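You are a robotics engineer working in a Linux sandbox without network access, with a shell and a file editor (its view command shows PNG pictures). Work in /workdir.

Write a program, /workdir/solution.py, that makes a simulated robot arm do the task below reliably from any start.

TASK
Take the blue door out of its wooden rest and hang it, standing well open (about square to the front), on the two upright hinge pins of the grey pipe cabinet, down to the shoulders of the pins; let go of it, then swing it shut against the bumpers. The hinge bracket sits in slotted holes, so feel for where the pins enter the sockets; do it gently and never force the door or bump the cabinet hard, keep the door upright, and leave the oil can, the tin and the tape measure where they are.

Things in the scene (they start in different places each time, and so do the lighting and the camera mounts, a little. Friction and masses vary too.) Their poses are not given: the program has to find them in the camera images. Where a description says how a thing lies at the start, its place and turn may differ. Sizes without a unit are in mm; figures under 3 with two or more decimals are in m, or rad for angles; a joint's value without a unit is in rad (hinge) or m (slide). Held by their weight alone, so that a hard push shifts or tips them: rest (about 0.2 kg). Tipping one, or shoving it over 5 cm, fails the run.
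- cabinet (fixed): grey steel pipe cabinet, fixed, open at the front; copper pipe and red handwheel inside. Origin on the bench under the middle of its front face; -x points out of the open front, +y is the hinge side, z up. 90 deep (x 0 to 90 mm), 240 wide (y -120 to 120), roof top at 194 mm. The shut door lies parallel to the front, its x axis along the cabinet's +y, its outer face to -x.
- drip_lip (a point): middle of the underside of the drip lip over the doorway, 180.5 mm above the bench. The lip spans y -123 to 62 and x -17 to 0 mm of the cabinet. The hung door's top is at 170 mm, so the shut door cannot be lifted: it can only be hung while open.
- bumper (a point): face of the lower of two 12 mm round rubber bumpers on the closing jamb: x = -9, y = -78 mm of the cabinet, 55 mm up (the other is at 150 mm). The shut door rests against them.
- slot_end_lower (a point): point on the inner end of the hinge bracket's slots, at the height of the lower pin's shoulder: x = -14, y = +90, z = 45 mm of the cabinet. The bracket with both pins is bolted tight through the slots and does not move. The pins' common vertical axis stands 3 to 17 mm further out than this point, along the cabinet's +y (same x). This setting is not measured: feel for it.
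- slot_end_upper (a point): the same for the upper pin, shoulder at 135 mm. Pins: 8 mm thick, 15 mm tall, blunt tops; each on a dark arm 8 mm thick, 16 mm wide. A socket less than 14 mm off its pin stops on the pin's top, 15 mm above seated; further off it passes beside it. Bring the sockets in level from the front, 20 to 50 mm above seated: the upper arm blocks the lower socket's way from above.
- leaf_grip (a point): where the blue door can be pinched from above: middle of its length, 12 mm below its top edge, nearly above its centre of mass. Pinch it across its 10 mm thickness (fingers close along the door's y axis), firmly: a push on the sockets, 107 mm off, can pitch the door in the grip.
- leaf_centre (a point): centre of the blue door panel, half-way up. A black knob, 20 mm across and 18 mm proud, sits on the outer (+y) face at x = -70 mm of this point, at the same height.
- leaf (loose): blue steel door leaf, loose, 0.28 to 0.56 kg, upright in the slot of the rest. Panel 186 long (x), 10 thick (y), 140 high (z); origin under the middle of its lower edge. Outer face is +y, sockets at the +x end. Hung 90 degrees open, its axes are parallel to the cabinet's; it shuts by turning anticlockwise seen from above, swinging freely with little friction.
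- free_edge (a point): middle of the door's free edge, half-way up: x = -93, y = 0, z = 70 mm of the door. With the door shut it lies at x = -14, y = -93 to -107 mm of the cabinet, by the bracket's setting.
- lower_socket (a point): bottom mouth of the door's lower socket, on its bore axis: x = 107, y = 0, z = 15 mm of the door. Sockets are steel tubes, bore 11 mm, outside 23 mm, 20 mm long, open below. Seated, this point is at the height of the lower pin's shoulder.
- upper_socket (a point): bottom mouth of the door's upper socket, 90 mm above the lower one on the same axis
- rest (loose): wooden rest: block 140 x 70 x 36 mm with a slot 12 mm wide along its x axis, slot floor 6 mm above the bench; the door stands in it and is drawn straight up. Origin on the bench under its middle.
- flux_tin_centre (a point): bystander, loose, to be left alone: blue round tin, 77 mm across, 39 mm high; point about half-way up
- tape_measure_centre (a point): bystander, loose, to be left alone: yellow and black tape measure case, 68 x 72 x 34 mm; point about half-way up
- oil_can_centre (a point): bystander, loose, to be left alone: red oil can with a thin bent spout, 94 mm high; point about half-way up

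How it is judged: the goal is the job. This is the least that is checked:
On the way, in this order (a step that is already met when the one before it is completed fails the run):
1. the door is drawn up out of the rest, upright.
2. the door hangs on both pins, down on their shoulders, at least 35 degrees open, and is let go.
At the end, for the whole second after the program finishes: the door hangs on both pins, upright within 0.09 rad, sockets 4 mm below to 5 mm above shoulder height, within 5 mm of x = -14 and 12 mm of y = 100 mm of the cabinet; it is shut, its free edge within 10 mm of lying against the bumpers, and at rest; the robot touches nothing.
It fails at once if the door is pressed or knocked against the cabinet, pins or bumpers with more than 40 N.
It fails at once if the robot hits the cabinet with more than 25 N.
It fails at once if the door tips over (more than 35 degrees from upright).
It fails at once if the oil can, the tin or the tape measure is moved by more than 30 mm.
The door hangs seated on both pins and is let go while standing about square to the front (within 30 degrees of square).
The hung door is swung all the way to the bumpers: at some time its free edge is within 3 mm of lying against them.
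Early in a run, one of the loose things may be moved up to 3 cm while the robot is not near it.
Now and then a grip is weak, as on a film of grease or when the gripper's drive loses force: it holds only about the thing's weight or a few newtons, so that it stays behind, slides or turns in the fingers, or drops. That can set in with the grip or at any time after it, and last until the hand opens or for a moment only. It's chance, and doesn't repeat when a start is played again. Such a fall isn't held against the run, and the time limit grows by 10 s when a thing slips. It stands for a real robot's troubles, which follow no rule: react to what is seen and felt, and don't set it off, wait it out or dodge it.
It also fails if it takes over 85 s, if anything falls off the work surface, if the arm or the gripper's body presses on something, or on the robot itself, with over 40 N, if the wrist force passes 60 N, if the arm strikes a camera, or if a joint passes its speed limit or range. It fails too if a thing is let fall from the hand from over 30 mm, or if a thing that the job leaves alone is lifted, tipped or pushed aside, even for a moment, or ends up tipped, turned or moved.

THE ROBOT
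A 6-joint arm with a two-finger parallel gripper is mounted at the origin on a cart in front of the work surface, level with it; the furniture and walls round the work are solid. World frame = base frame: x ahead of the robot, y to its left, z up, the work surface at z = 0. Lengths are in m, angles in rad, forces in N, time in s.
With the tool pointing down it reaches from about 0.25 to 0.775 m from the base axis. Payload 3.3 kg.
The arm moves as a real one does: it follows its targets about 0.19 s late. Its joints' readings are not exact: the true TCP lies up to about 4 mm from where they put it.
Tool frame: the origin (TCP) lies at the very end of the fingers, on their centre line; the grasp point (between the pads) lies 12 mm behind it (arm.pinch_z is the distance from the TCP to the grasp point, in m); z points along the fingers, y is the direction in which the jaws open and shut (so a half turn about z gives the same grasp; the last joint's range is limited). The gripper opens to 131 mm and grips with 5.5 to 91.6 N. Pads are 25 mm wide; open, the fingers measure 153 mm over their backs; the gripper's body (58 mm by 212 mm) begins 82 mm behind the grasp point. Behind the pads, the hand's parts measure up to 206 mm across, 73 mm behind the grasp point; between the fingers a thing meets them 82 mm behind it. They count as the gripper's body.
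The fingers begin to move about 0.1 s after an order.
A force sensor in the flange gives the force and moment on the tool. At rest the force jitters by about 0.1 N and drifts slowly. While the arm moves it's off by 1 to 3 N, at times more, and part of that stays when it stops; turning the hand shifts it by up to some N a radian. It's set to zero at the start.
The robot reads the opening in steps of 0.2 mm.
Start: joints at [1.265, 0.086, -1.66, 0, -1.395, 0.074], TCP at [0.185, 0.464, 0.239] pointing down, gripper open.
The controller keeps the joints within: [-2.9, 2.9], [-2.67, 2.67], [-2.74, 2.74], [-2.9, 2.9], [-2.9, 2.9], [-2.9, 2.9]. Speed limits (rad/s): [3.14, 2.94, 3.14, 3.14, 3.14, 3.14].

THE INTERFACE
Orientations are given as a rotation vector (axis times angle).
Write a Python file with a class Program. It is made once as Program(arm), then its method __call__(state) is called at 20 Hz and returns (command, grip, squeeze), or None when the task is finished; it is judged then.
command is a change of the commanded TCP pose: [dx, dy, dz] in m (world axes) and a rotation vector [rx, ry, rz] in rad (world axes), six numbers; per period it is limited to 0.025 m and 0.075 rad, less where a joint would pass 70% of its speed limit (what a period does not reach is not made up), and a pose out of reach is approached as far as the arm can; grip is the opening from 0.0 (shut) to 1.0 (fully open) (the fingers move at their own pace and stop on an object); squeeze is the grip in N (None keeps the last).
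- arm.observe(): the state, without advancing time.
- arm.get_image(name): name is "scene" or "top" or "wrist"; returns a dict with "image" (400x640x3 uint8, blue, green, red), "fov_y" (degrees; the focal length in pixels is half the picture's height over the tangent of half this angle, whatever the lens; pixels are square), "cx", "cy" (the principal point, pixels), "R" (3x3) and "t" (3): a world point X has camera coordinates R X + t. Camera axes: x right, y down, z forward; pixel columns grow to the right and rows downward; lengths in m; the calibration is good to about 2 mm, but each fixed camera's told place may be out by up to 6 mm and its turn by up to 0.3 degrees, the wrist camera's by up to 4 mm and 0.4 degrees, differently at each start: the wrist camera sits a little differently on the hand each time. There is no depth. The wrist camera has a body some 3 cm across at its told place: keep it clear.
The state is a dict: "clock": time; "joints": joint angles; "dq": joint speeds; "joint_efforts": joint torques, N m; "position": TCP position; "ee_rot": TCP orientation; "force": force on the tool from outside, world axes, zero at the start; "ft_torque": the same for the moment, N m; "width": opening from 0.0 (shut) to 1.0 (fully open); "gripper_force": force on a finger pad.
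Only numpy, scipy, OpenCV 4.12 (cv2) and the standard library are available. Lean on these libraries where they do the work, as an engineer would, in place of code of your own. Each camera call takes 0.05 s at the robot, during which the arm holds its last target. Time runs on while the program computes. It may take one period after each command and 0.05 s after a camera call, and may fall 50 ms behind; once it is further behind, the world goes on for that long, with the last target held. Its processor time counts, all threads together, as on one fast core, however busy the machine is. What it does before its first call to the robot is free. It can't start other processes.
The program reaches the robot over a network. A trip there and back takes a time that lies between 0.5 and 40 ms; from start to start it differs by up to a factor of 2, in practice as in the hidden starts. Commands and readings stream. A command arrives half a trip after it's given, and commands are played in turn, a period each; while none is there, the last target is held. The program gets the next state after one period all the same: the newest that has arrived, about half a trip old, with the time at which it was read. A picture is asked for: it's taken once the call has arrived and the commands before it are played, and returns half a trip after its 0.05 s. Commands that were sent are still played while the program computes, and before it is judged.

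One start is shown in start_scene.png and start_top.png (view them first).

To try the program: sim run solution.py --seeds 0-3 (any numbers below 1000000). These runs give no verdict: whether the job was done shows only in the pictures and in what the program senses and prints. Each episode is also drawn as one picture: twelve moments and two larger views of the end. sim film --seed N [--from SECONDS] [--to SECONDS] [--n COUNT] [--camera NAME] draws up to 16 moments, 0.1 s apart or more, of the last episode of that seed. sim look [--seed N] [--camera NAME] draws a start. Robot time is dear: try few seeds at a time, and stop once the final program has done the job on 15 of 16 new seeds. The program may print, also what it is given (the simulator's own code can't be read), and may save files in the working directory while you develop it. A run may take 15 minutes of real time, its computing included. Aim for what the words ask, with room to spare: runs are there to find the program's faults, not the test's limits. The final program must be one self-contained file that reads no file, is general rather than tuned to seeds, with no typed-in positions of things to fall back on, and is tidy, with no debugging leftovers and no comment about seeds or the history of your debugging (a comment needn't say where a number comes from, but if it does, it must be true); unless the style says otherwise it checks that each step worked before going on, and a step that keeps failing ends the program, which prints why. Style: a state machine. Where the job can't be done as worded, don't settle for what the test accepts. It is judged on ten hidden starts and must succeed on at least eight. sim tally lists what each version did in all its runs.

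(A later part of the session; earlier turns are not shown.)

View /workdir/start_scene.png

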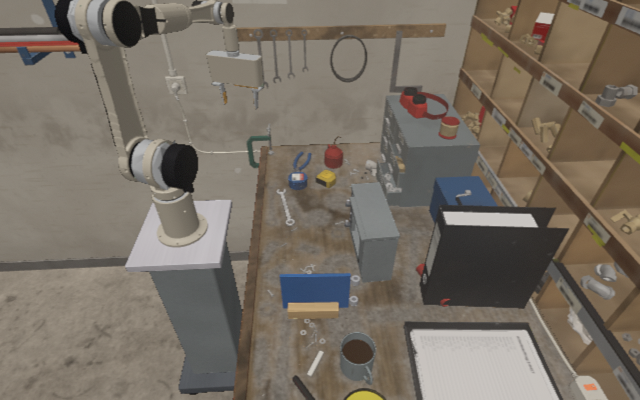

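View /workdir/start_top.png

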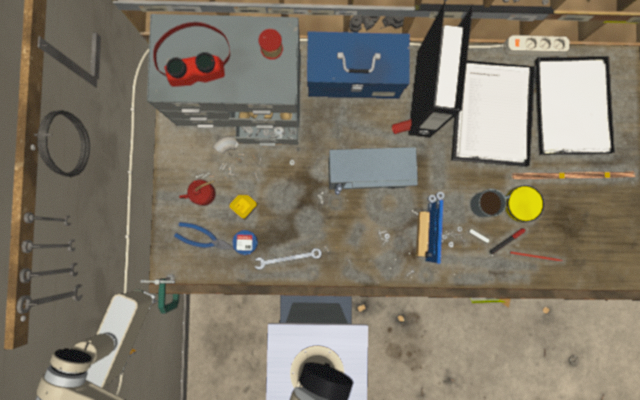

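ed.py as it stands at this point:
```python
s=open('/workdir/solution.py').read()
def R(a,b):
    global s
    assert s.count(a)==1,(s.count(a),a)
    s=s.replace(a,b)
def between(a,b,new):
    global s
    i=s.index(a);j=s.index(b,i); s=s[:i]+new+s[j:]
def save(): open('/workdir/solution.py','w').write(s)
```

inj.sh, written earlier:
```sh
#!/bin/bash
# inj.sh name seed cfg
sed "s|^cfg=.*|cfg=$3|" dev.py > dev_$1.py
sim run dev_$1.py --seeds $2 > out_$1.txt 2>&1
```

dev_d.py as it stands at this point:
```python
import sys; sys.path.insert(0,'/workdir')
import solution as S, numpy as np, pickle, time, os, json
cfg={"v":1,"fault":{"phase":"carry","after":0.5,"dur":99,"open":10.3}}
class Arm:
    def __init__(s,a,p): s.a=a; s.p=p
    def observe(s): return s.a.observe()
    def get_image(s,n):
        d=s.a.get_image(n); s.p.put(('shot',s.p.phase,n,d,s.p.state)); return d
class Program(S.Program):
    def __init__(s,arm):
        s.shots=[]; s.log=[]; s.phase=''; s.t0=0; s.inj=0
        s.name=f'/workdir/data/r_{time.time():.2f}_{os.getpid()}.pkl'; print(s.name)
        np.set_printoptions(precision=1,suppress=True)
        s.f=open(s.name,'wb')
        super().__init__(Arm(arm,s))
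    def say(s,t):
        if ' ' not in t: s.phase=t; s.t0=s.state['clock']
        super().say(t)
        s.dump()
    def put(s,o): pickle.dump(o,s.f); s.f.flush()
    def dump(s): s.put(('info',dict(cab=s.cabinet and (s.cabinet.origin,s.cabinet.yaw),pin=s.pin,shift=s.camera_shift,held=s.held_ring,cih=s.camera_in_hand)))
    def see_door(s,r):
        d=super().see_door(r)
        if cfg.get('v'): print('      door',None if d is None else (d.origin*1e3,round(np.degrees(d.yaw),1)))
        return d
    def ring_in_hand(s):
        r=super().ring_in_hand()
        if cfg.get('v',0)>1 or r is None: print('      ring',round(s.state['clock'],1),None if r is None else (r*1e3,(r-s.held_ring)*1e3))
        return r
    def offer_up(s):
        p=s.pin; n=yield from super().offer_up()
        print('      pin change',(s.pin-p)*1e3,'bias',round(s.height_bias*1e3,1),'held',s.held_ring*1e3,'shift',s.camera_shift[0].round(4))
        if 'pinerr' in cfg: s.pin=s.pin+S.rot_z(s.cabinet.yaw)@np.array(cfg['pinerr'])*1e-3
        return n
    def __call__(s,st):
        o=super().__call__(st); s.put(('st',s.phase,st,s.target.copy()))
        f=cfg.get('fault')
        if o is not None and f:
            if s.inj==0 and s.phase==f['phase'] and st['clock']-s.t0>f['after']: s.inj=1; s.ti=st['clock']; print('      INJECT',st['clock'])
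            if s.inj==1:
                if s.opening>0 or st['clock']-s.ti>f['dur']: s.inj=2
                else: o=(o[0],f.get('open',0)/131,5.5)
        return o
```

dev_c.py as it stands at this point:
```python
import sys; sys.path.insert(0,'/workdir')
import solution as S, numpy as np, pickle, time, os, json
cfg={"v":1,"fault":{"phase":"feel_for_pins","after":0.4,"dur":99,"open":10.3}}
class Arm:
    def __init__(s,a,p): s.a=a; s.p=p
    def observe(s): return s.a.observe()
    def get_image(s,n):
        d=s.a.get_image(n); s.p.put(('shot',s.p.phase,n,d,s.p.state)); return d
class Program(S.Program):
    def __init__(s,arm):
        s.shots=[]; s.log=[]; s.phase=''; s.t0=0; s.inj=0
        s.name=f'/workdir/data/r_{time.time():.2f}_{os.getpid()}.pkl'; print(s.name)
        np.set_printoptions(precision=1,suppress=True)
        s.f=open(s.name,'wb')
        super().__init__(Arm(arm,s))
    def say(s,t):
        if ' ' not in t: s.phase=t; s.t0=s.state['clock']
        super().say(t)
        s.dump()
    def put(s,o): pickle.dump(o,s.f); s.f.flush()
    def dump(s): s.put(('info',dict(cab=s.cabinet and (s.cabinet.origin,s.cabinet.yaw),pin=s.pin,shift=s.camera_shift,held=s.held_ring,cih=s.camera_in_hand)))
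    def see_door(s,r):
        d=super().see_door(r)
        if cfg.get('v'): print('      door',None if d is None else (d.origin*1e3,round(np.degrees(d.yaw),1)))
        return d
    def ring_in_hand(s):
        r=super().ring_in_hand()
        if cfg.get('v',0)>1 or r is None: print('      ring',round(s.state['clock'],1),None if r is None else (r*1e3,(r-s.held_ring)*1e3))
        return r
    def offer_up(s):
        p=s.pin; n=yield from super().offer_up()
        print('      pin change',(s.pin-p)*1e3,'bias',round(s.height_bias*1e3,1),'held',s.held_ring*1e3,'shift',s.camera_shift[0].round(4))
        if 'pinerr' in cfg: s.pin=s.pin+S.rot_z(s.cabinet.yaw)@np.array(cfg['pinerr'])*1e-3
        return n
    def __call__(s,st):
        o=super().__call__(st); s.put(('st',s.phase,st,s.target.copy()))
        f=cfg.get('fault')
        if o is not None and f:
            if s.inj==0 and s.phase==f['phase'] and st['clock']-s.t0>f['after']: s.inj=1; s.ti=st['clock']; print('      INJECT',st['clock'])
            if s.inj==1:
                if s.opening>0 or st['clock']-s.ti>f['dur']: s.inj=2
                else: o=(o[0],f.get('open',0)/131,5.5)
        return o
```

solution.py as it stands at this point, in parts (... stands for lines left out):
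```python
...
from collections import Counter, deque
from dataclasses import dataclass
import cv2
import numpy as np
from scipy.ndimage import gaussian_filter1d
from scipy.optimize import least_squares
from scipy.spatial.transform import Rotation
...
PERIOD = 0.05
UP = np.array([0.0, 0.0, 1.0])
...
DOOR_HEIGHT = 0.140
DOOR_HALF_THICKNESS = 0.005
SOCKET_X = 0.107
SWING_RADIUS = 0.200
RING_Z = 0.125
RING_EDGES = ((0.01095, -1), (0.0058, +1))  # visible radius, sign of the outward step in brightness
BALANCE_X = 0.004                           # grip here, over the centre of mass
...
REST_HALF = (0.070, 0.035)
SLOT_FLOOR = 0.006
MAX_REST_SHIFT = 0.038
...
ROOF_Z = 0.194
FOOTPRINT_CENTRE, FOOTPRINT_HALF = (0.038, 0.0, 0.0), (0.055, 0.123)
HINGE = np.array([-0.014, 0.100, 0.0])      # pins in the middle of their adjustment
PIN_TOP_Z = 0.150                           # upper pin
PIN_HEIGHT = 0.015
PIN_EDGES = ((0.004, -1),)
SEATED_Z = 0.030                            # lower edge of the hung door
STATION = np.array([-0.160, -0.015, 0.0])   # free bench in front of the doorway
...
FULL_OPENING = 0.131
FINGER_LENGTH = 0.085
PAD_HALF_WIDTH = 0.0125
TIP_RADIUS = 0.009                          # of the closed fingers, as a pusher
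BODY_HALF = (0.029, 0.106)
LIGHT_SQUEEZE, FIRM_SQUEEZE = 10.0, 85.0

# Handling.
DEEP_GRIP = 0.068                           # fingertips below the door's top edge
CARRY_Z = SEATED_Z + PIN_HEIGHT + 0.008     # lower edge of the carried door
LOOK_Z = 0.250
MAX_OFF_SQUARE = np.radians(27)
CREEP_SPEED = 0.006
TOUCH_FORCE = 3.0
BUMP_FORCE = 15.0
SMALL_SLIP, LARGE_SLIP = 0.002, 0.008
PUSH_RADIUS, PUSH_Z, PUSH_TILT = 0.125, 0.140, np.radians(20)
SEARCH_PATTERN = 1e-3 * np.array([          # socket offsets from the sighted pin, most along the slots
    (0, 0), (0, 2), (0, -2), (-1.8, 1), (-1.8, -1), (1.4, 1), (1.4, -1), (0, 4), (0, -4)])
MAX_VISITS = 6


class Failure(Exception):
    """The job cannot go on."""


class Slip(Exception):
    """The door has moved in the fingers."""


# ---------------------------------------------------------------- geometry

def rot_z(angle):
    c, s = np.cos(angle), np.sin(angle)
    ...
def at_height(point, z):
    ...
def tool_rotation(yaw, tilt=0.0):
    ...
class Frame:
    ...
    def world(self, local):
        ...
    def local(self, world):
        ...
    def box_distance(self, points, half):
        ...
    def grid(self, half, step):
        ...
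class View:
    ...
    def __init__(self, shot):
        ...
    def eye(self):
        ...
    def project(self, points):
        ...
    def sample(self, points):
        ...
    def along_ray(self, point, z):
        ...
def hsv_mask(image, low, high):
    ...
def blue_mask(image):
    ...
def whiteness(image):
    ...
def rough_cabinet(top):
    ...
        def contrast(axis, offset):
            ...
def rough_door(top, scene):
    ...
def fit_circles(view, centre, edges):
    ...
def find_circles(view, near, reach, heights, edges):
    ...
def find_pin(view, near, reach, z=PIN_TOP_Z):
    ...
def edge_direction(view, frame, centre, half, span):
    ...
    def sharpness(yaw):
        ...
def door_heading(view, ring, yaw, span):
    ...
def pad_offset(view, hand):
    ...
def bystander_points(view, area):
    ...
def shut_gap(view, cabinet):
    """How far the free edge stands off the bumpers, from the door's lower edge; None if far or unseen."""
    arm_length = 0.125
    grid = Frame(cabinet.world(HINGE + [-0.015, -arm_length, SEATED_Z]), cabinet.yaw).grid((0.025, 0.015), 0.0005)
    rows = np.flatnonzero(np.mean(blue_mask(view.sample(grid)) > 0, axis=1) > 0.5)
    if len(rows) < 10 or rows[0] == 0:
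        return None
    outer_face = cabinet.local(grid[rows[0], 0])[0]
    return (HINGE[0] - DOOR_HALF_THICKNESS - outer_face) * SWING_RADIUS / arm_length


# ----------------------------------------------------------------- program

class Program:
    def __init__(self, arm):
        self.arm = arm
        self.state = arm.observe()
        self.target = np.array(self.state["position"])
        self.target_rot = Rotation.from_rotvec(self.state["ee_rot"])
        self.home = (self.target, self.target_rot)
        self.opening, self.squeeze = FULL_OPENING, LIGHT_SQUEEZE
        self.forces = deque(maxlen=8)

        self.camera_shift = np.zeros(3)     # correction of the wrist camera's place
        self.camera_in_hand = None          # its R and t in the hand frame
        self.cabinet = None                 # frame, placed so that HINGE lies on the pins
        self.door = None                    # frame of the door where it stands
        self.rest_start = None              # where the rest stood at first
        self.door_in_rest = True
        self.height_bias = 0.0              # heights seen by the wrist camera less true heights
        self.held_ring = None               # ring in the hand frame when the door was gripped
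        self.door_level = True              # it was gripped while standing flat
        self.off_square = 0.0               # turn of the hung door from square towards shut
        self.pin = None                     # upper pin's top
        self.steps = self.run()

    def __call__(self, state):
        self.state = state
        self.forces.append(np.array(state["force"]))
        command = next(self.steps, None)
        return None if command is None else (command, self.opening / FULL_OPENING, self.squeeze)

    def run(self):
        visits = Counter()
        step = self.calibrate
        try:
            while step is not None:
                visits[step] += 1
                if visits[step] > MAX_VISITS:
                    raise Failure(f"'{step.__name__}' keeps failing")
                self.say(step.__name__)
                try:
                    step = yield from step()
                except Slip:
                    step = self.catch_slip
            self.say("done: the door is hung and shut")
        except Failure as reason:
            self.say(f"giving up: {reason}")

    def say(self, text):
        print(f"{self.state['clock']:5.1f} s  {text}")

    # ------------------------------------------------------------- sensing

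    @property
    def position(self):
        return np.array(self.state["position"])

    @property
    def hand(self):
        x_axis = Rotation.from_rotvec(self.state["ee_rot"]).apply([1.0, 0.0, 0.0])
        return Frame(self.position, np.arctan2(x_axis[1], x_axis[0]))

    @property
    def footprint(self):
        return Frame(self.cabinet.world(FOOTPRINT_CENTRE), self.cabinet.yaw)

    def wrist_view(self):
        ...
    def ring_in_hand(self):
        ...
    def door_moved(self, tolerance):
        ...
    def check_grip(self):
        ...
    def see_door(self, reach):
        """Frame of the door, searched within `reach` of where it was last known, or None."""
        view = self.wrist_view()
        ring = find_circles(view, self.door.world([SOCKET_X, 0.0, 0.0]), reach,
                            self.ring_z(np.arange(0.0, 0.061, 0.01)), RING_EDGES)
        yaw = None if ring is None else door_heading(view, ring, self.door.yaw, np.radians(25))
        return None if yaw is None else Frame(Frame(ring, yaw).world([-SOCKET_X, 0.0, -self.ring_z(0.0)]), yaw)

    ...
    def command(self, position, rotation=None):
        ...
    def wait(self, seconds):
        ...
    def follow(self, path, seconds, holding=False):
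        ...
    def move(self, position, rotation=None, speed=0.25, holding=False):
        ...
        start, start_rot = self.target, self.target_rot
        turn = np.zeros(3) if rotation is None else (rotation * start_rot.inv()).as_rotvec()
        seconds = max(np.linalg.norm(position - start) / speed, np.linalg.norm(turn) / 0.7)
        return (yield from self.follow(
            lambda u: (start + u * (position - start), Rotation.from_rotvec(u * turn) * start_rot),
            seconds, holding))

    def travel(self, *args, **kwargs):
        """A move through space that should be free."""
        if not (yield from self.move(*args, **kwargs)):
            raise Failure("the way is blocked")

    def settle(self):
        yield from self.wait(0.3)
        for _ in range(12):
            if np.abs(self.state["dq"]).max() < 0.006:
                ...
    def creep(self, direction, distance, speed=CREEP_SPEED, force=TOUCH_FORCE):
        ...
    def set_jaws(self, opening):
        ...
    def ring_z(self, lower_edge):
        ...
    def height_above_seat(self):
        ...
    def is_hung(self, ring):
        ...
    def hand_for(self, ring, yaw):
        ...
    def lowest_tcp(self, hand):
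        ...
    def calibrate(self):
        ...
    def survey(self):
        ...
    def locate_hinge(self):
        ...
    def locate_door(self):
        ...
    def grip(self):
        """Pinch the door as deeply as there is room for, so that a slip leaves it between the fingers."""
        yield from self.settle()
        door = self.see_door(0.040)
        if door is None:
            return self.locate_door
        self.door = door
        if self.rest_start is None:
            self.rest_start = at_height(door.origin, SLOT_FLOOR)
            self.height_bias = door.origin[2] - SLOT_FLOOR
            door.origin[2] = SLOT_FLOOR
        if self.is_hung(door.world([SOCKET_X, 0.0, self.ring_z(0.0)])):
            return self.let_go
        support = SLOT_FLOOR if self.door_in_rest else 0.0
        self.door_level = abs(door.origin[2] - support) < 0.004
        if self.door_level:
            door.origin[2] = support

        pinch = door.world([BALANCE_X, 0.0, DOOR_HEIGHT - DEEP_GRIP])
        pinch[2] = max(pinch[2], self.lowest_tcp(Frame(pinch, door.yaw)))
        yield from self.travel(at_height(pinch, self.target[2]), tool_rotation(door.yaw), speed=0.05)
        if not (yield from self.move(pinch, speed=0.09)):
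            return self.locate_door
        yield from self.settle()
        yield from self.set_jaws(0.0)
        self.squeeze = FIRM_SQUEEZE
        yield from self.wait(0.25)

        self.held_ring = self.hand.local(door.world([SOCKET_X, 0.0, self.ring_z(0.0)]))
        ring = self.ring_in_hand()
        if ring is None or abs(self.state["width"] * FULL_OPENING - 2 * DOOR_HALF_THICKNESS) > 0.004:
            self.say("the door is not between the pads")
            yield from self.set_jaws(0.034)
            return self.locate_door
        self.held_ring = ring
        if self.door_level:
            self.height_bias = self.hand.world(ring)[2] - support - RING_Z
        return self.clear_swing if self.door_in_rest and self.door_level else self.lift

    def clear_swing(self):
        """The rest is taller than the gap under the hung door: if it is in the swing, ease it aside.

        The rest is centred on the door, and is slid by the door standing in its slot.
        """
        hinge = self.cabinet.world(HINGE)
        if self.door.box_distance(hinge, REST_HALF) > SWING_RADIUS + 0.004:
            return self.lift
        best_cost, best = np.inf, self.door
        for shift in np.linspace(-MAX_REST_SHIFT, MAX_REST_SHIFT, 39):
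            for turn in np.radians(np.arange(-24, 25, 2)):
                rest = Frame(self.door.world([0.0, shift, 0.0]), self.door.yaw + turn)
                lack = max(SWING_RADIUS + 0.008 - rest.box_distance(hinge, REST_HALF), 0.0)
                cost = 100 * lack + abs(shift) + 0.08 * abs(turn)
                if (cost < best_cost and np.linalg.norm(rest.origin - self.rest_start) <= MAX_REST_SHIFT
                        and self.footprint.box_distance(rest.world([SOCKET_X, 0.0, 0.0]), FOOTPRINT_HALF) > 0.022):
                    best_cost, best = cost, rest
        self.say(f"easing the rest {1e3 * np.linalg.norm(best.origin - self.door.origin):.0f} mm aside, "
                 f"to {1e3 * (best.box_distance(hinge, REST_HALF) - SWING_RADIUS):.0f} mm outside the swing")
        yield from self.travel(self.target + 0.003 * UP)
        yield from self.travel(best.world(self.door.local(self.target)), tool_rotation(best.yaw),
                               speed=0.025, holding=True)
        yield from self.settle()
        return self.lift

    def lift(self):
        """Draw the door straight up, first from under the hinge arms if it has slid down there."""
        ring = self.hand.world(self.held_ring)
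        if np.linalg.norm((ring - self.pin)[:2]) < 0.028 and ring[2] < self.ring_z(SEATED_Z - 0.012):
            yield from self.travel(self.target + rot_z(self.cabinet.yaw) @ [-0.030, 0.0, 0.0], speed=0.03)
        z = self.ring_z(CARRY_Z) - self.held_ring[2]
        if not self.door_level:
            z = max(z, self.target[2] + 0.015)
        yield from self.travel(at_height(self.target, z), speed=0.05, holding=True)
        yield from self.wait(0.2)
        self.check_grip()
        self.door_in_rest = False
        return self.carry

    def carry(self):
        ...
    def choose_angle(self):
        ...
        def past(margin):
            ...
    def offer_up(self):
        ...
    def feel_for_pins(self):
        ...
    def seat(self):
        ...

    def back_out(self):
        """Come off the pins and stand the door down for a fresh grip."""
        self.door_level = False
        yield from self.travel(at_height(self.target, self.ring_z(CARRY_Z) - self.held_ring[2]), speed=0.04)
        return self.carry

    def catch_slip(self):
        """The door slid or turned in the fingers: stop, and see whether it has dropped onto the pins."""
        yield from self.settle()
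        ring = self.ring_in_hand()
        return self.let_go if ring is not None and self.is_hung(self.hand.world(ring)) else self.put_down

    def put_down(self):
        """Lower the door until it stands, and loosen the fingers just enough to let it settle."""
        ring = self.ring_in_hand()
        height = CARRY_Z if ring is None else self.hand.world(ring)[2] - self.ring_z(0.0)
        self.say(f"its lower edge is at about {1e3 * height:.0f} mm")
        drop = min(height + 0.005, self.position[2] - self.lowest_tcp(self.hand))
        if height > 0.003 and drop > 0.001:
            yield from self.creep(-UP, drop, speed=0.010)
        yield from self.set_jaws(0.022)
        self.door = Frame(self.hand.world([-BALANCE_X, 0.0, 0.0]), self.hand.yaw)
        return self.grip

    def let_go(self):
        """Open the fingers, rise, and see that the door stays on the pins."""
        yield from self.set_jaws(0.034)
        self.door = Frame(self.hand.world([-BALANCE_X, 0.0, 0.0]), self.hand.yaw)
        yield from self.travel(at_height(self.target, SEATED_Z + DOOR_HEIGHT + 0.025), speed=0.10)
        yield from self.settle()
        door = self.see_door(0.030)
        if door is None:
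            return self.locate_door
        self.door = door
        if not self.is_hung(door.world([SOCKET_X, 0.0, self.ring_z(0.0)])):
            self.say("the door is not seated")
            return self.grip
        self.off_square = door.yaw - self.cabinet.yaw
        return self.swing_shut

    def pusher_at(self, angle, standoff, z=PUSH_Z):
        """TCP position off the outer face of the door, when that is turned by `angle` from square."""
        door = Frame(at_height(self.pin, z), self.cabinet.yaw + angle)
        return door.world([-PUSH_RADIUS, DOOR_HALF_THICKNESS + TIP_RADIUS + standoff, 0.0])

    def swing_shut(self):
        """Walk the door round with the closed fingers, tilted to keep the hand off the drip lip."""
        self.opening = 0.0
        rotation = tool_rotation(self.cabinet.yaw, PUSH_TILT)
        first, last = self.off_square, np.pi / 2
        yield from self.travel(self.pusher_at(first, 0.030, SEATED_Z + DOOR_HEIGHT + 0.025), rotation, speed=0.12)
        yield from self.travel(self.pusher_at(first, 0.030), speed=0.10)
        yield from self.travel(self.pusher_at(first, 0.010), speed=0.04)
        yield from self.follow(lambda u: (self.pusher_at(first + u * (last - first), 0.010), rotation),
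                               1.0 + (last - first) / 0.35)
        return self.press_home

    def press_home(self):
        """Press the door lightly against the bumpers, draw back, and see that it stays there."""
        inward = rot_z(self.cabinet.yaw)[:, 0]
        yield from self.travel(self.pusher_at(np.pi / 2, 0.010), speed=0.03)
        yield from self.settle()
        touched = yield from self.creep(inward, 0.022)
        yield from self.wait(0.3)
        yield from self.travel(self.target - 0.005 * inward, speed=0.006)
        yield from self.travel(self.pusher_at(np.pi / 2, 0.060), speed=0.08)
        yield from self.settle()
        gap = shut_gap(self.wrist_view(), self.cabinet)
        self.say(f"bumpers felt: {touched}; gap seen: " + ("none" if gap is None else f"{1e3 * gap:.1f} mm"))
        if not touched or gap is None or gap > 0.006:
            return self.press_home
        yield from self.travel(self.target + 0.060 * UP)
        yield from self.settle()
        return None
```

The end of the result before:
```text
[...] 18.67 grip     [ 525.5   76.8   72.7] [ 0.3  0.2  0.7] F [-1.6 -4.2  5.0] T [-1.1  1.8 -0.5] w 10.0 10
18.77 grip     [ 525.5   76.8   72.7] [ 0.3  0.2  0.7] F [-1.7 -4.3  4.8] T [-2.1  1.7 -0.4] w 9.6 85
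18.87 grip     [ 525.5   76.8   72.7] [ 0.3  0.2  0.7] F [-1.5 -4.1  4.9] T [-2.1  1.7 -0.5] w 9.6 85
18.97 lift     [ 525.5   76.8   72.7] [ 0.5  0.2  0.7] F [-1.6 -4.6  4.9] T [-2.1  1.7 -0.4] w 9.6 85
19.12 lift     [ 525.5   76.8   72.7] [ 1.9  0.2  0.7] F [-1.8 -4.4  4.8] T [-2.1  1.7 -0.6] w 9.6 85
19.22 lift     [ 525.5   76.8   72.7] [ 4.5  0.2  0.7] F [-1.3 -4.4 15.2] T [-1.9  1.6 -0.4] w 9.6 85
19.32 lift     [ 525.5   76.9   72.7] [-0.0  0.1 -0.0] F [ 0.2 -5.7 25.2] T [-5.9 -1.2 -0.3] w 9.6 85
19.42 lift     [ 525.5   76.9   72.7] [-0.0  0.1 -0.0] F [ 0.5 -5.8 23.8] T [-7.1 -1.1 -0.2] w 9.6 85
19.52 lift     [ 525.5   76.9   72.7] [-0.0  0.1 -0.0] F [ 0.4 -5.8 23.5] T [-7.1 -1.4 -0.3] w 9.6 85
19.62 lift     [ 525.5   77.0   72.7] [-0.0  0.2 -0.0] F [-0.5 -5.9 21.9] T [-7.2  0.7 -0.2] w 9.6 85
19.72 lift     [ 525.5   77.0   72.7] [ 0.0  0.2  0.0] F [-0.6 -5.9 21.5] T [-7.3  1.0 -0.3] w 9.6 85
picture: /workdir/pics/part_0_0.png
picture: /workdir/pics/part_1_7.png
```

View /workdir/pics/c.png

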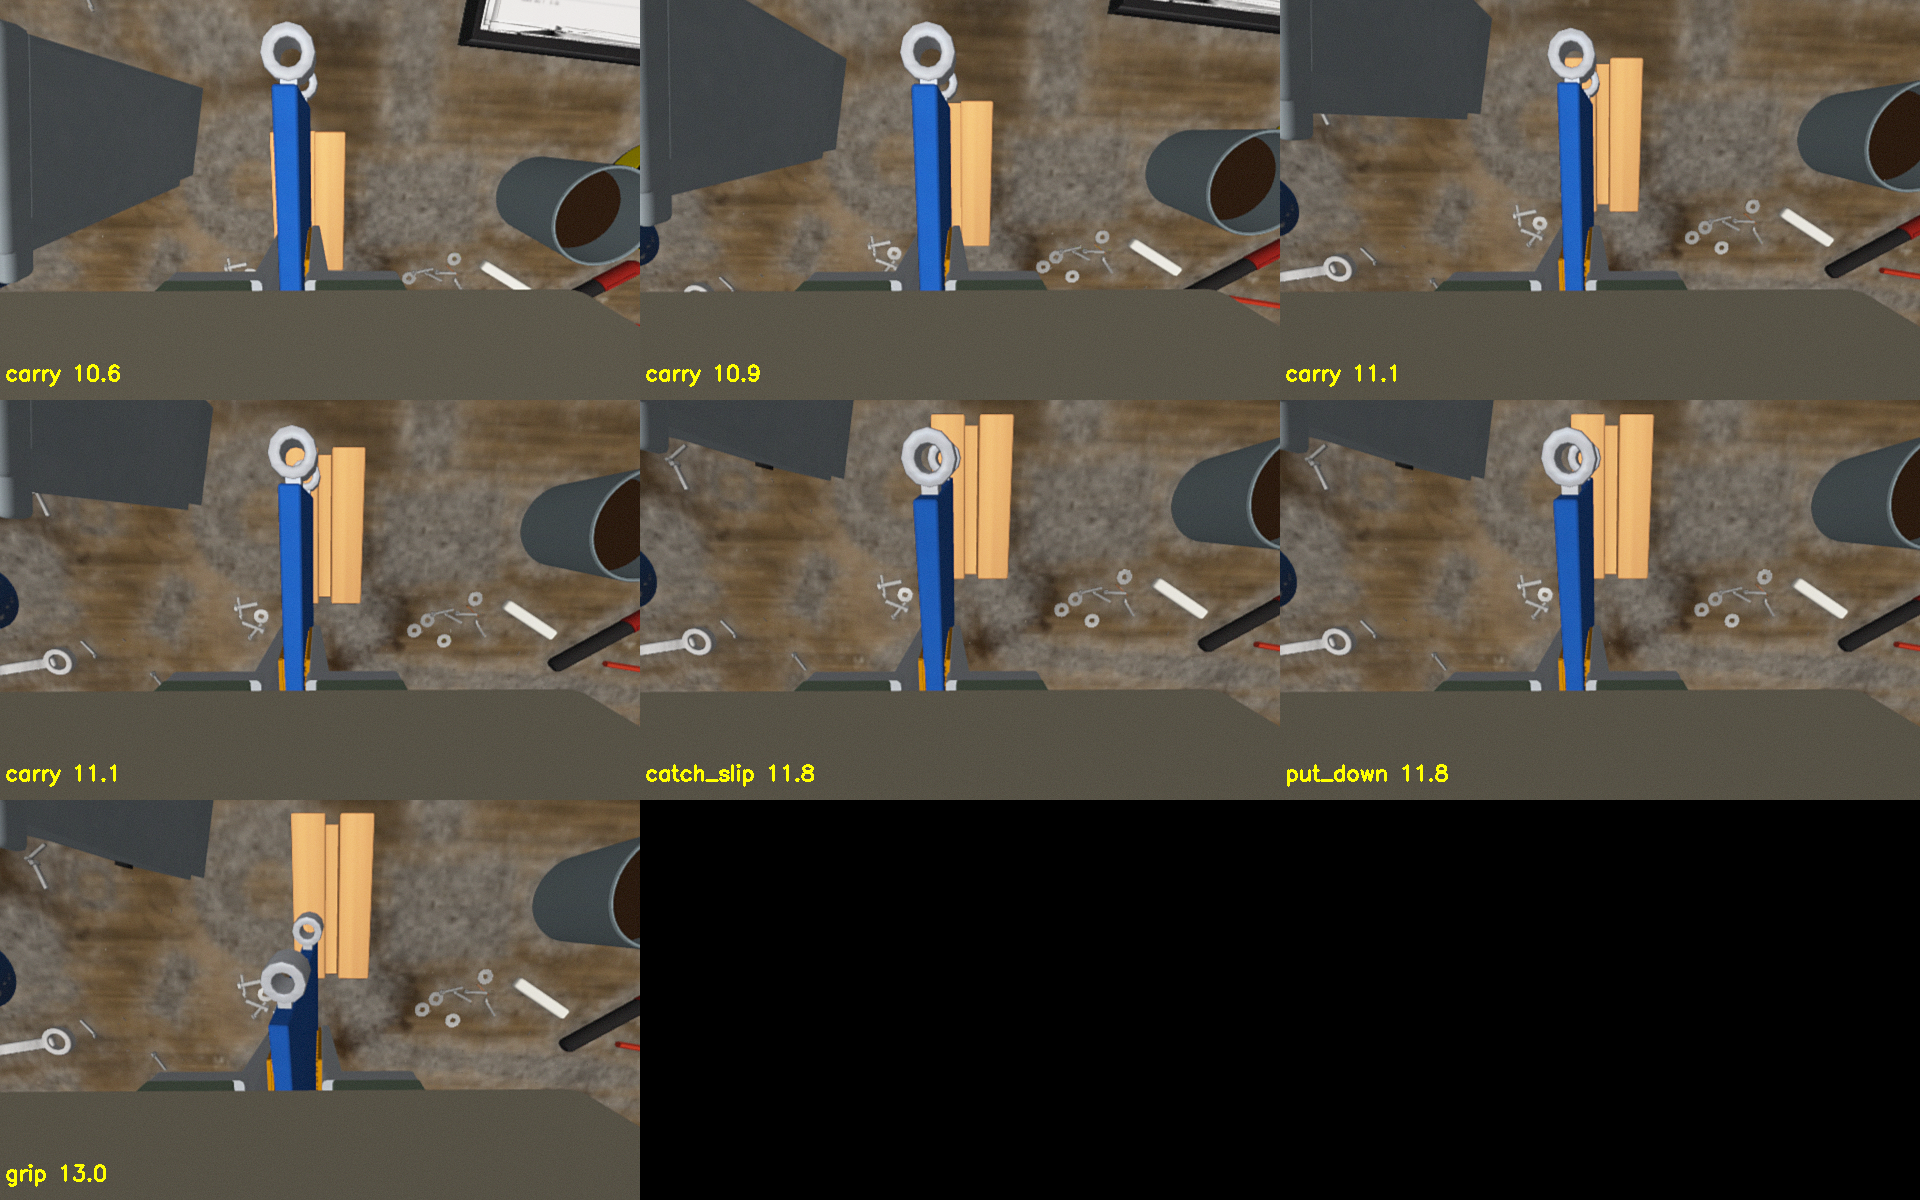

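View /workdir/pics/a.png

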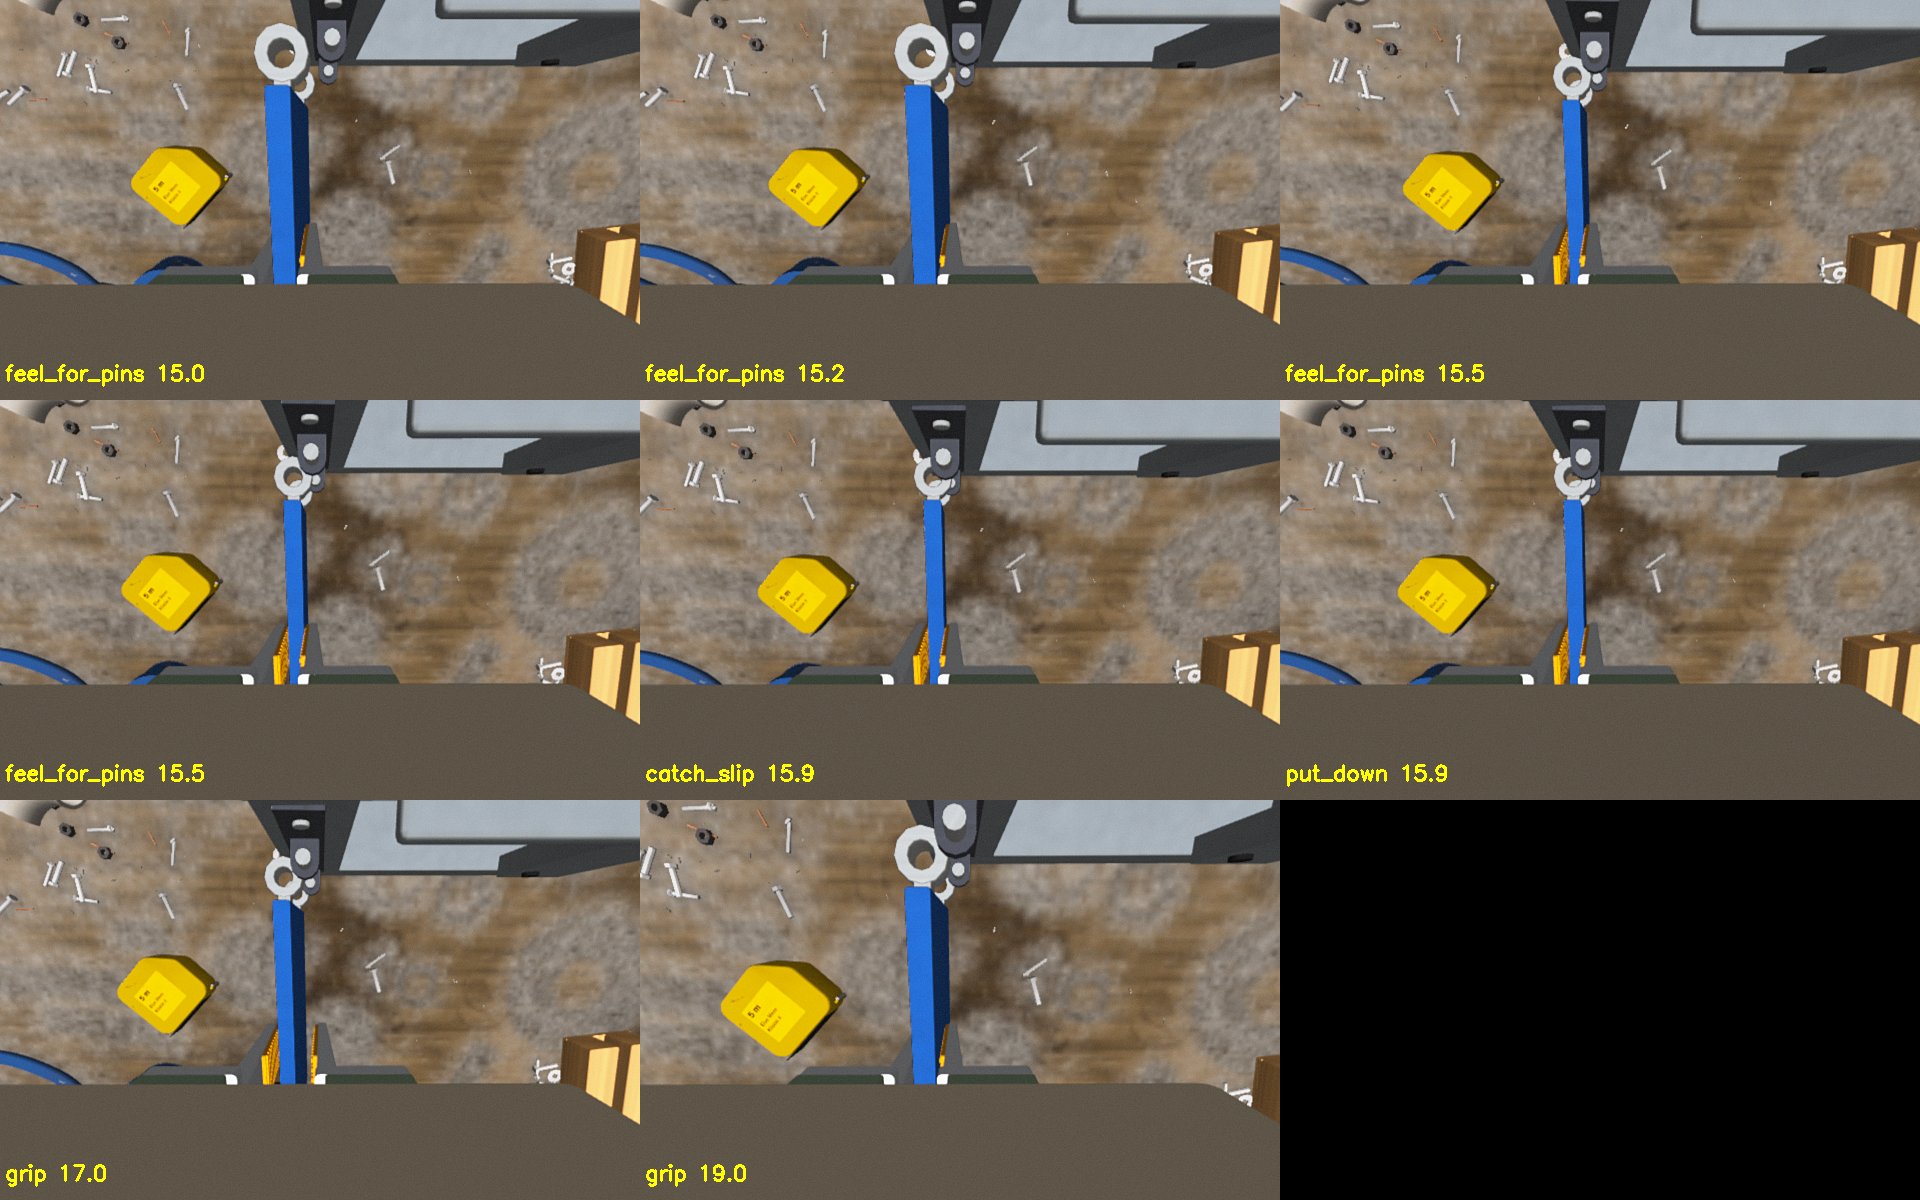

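```bash
cd /workdir; python3 - <<'E'
from ed import *
R('''        """Draw the door straight up, first from under the hinge arms if it has slid down there."""
''','''        """Draw the door straight up."""
''')
between("        ring = self.hand.world(self.held_ring)\n","        z = self.ring_z(CARRY_Z)","")
R("""            if self.door_level:
                yield from self.travel(self.target - (CARRY_Z - 0.020) * UP, speed=0.06)
                yield from self.settle()
""","")
R("        self.door_in_rest = True\n","        self.rest = None                    # its frame\n        self.door_in_rest = True\n")
R("        hinge = self.cabinet.world(HINGE)\n","        hinge, self.rest = self.cabinet.world(HINGE), self.door\n")
R("""                               speed=0.025, holding=True)
""","""                               speed=0.025, holding=True)
        self.rest = best
""")
R('''    """The door has moved in the fingers."""''','''    """The held door has moved in the fingers, or has run into something."""''')
R('''    def travel(self, *args, **kwargs):
        """A move through space that should be free."""
        if not (yield from self.move(*args, **kwargs)):
            raise Failure("the way is blocked")''','''    def travel(self, position, rotation=None, speed=0.25, holding=False):
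        """A move through space that should be free."""
        if not (yield from self.move(position, rotation, speed, holding)):
            raise Slip if holding else Failure("the way is blocked")''')
R("""        yaw = None if ring is None else door_heading(view, ring, self.door.yaw, np.radians(25))
""","""        if ring is None or ring[2] < self.ring_z(-0.015):
            return None
        yaw = door_heading(view, ring, self.door.yaw, np.radians(25))
""")
R("""        self.door_level = abs(door.origin[2] - support) < 0.004
        if self.door_level:
            door.origin[2] = support
""","""        standing = door.origin[2] < support + 0.008
        if standing:
            door.origin[2] = support
""")
R("""        if self.rest_start is None:
""","""        untouched = self.rest_start is None
        if untouched:
""")
R("self.move(pinch, speed=0.09)","self.move(pinch, speed=0.09 if untouched else 0.04 if standing else 0.015)")
R("""        if self.door_level:
            self.height_bias = self.hand.world(ring)[2] - support - RING_Z
""","""        height = self.hand.world(ring)[2] - self.ring_z(support)
        self.door_level = untouched or abs(height) < 0.0035
        if self.door_level:
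            self.height_bias += height
""")
between("    def catch_slip","    def let_go",'''    def catch_slip(self):
        """The door slid or turned in the fingers: stop, and see where it has got to."""
        yield from self.settle()
        if self.state["width"] * FULL_OPENING < DOOR_HALF_THICKNESS:
            self.say("the door has left the fingers")
            yield from self.set_jaws(WIDE_JAWS)
            self.door = self.door_under_hand
            return self.locate_door
        if self.door_in_rest:
            return self.put_down
        ring = self.ring_in_hand()
        if ring is not None:
            ring = self.hand.world(ring)
            if self.is_hung(ring):
                return self.let_go
            if np.linalg.norm((ring - self.pin)[:2]) < 0.004 and ring[2] > self.ring_z(SEATED_Z):
                return self.put_down
        return self.shove_clear

    def shove_clear(self):
        """Even slippery fingers can push the door sideways: get it off the rest or the hinge, over bare bench."""
        door = self.door_under_hand
        in_slot = abs(self.rest.local(door.origin)[1]) < 0.003 and abs(door.yaw - self.rest.yaw) < 0.04
        if in_slot:
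            return self.put_down
        edge = door.world([[x, 0.0, 0.0] for x in np.linspace(SOCKET_X - SWING_RADIUS, SOCKET_X, 21)])
        sideways = rot_z(door.yaw)[:, 1]
        sideways = sideways * np.sign((self.cabinet.world(STATION) - door.origin) @ sideways)

        def is_clear(shift):
            points = edge + shift * sideways
            in_cabinet = self.cabinet.local(points)
            beside_cabinet = in_cabinet[:, 0] > HINGE[0] + 0.005
            return (self.rest.box_distance(points, REST_HALF).min() > 0.012
                    and np.linalg.norm((in_cabinet - HINGE)[:, :2], axis=1).min() > 0.028
                    and np.all(self.footprint.box_distance(points[beside_cabinet], FOOTPRINT_HALF) > 0.035))

        shifts = sorted(np.arange(-0.060, 0.101, 0.005), key=lambda s: max(s, -2.5 * s))
        shift = next(filter(is_clear, shifts), 0.0)
        if abs(shift) > 0.001:
            caged_z = max(CARRY_Z + DOOR_HEIGHT - DEEP_GRIP, self.lowest_tcp(self.hand))
            if self.position[2] > caged_z + 0.005:
                if (yield from self.creep(-UP, self.position[2] - caged_z, LOWER_SPEED, STAND_FORCE)):
                    yield from self.travel(self.target + 0.003 * UP)
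            yield from self.move(self.target + shift * sideways + 0.001 * UP, speed=0.03)
            yield from self.settle()
        return self.put_down

    def put_down(self):
        """Lower the door in a light grip until it stands flat, then loosen the fingers round it."""
        self.squeeze = LIGHT_SQUEEZE
        floor = max(self.lowest_tcp(self.hand), DOOR_HEIGHT - DEEP_GRIP - 0.005)
        for _ in range(8):
            ring = self.ring_in_hand()
            depth = DEEP_GRIP if ring is None else ring[2] + DOOR_HEIGHT - RING_Z
            drop = min(FINGER_LENGTH - depth, self.position[2] - floor)
            if depth > DEEP_GRIP + 0.008 or drop < 0.002:
                break
            if (yield from self.creep(-UP, drop, LOWER_SPEED, STAND_FORCE)):
                break
        yield from self.set_jaws(LOOSE_JAWS)
        self.door = self.door_under_hand
        return self.grip

''')
R("        self.door = Frame(self.hand.world([-BALANCE_X, 0.0, 0.0]), self.hand.yaw)\n","        self.door = self.door_under_hand\n")
R("    @property\n    def footprint","""    @property
    def door_under_hand(self):
        return Frame(at_height(self.hand.world([-BALANCE_X, 0.0, 0.0]), 0.0), self.hand.yaw)

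    @property
    def footprint""")
import ed
ed.s=ed.s.replace("0.034","WIDE_JAWS")
R("CREEP_SPEED = 0.006\nTOUCH_FORCE = 3.0\n","WIDE_JAWS, LOOSE_JAWS = 0.034, 0.022\nCREEP_SPEED, TOUCH_FORCE = 0.006, 3.0       # feeling for pins and bumpers\nLOWER_SPEED, STAND_FORCE = 0.016, 6.0       # standing the door down\n")
save()
E
./inj.sh a 1 '{"v":1,"fault":{"phase":"carry","after":0.5,"dur":99,"open":10.3}}' &
./inj.sh b 8 '{"v":1,"fault":{"phase":"feel_for_pins","after":0.75,"dur":99,"open":10.3}}' &
./inj.sh c 7 '{"v":1,"fault":{"phase":"feel_for_pins","after":0.4,"dur":99,"open":10.3}}' &
./inj.sh d 0 '{"v":1,"fault":{"phase":"carry","after":0.5,"dur":99,"open":10.3}}' &
wait; tail -n 100 out_[a-d].txt
```

```text
==> out_a.txt <==
seed 1: ran (60.86 s, 0.23 s of it while the program computed)
  peaks (forces smoothed over 0.04 s; joint_speed as a share of its limit): {'wrist_N': 20.35, 'joint_speed': 0.38}
  printed:
    /workdir/data/r_1799223301.64_1982.pkl
      0.0 s  calibrate
      0.1 s  survey
      0.1 s  locate_hinge
      2.6 s  locate_door
          door (array([ 529.2, -236.4,    5. ]), np.float64(4.1))
      5.3 s  grip
          door (array([ 530. , -237.3,    4.8]), np.float64(4.5))
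      7.8 s  clear_swing
      7.8 s  lift
      8.5 s  catch_slip
      9.0 s  put_down
     11.5 s  grip
          door (array([ 528.6, -235.4,    6.2]), np.float64(4.3))
     13.5 s  clear_swing
     13.5 s  lift
     14.9 s  carry
          INJECT 15.4333
     15.8 s  catch_slip
     16.5 s  shove_clear
     19.9 s  put_down
     20.8 s  grip
          door (array([ 381.4, -199.6,   47.2]), np.float64(8.1))
     25.6 s  lift
     26.2 s  carry
     27.5 s  the door may be askew in the fingers
     27.5 s  put_down
     31.1 s  grip
          door (array([385.6, -95.5,   0.3]), np.float64(10.2))
     33.4 s  lift
     35.0 s  carry
     35.9 s  choose_angle
     35.9 s  offer_up
          pin change [ 1.4 -0.3 -1.7] bias -1.7 held [103.    0.5  50.7] shift -0.0019
     38.3 s  feel_for_pins
     42.2 s  seat
     44.4 s  stopped -0.8 mm above seated
     44.5 s  let_go
          door (array([397.7,  21.1,  30.4]), np.float64(11.2))
     46.5 s  swing_shut
     53.6 s  press_home
     58.5 s  bumpers felt: True; gap seen: -0.8 mm
     59.6 s  done: the door is hung and shut
seed 1 drawn, picture: /workdir/pics/film_41_1.png
1 run

==> out_b.txt <==
seed 8: ran (50.53 s, 0.22 s of it while the program computed)
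  peaks (forces smoothed over 0.04 s; joint_speed as a share of its limit): {'wrist_N': 8.15, 'joint_speed': 0.36}
  printed:
    /workdir/data/r_1799223301.82_1981.pkl
      0.0 s  calibrate
      0.1 s  survey
      0.1 s  locate_hinge
      2.9 s  locate_door
          door (array([ 482.5, -352.9,    5.4]), np.float64(-16.8))
      5.6 s  grip
          door (array([ 482.6, -354. ,    6.9]), np.float64(-16.2))
      8.5 s  clear_swing
      8.5 s  lift
     10.1 s  carry
     12.6 s  choose_angle
     12.6 s  offer_up
          pin change [ 0.9 -0.1 -0.6] bias -0.6 held [104.   -0.1  51.8] shift -0.0005
     15.2 s  feel_for_pins
          INJECT 15.9917
     16.8 s  catch_slip
     17.1 s  shove_clear
     18.6 s  put_down
     19.5 s  grip
          door (array([429.2, -53.4,   0.2]), np.float64(5.6))
     22.6 s  lift
     24.2 s  carry
     25.8 s  choose_angle
     25.8 s  offer_up
          pin change [ 0.2 -0.  -0.6] bias -1.2 held [103.4  -0.   51.2] shift -0.0005
     28.3 s  feel_for_pins
     32.1 s  seat
     34.2 s  stopped -0.4 mm above seated
     34.4 s  let_go
          door (array([439.4, -28.8,  30.7]), np.float64(6.4))
     36.3 s  swing_shut
     43.4 s  press_home
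     48.2 s  bumpers felt: True; gap seen: -3.2 mm
     49.2 s  done: the door is hung and shut
seed 8 drawn, picture: /workdir/pics/film_42_8.png
1 run

==> out_c.txt <==
seed 7: ran (49.23 s, 0.28 s of it while the program computed)
  peaks (forces smoothed over 0.04 s; joint_speed as a share of its limit): {'wrist_N': 9.55, 'joint_speed': 0.32}
  printed:
    /workdir/data/r_1799223301.53_1978.pkl
      0.0 s  calibrate
      0.1 s  survey
      0.1 s  locate_hinge
      2.9 s  locate_door
          door (array([ 409.5, -261.6,    5.8]), np.float64(6.9))
      5.7 s  grip
          door (array([ 410.5, -262.4,    5.1]), np.float64(7.3))
      8.6 s  clear_swing
      8.6 s  lift
     10.1 s  carry
     12.3 s  choose_angle
     12.3 s  offer_up
          pin change [ 1.6 -0.  -1.5] bias -1.5 held [103.9   0.8  50.9] shift -0.0002
     14.9 s  feel_for_pins
          INJECT 15.275
     15.6 s  catch_slip
          ring 16.0 None
     16.0 s  shove_clear
     17.6 s  put_down
     18.4 s  grip
          door (array([521.7,  31.8,  -0.3]), np.float64(-0.2))
     21.4 s  lift
     23.0 s  carry
     24.6 s  choose_angle
     24.6 s  offer_up
          pin change [ 0.  -0.  -0.1] bias -1.7 held [103.7   0.8  50.8] shift -0.0002
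     27.1 s  feel_for_pins
     30.9 s  seat
     33.0 s  stopped -0.5 mm above seated
     33.2 s  let_go
          door (array([524.4,  61.6,  31.4]), np.float64(0.6))
     35.2 s  swing_shut
     42.3 s  press_home
     46.9 s  bumpers felt: True; gap seen: 0.0 mm
     47.9 s  done: the door is hung and shut
seed 7 drawn, picture: /workdir/pics/film_40_7.png
1 run

==> out_d.txt <==
seed 0: ran (46.77 s, 0.33 s of it while the program computed)
  peaks (forces smoothed over 0.04 s; joint_speed as a share of its limit): {'wrist_N': 9.8, 'joint_speed': 0.43}
  printed:
    /workdir/data/r_1799223301.53_1990.pkl
      0.0 s  calibrate
      0.1 s  survey
      0.1 s  locate_hinge
      3.1 s  locate_door
          door (array([ 534.2, -283.1,    9. ]), np.float64(1.5))
      5.8 s  grip
          door (array([ 534.7, -284.2,    8.6]), np.float64(1.7))
      8.7 s  clear_swing
      8.7 s  lift
     10.3 s  carry
          INJECT 10.8167
     11.2 s  catch_slip
     12.0 s  shove_clear
     13.2 s  put_down
     16.7 s  grip
          door (array([ 440.2, -237.9,   -0.4]), np.float64(2.9))
     18.8 s  lift
     20.4 s  carry
     23.3 s  choose_angle
     23.3 s  hanging 27 degrees off square, past a bystander
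     23.3 s  offer_up
          pin change [ 1.4 -1.8 -0.7] bias -0.7 held [102.8  -0.2  51.7] shift 0.0015
     25.3 s  feel_for_pins
     29.3 s  seat
     31.4 s  stopped -0.8 mm above seated
     31.6 s  let_go
          door (array([469.8,  32.4,  30.5]), np.float64(16.0))
     33.6 s  swing_shut
     39.7 s  press_home
     44.4 s  bumpers felt: True; gap seen: 0.8 mm
     45.5 s  done: the door is hung and shut
seed 0 drawn, picture: /workdir/pics/film_43_0.png
1 run
```

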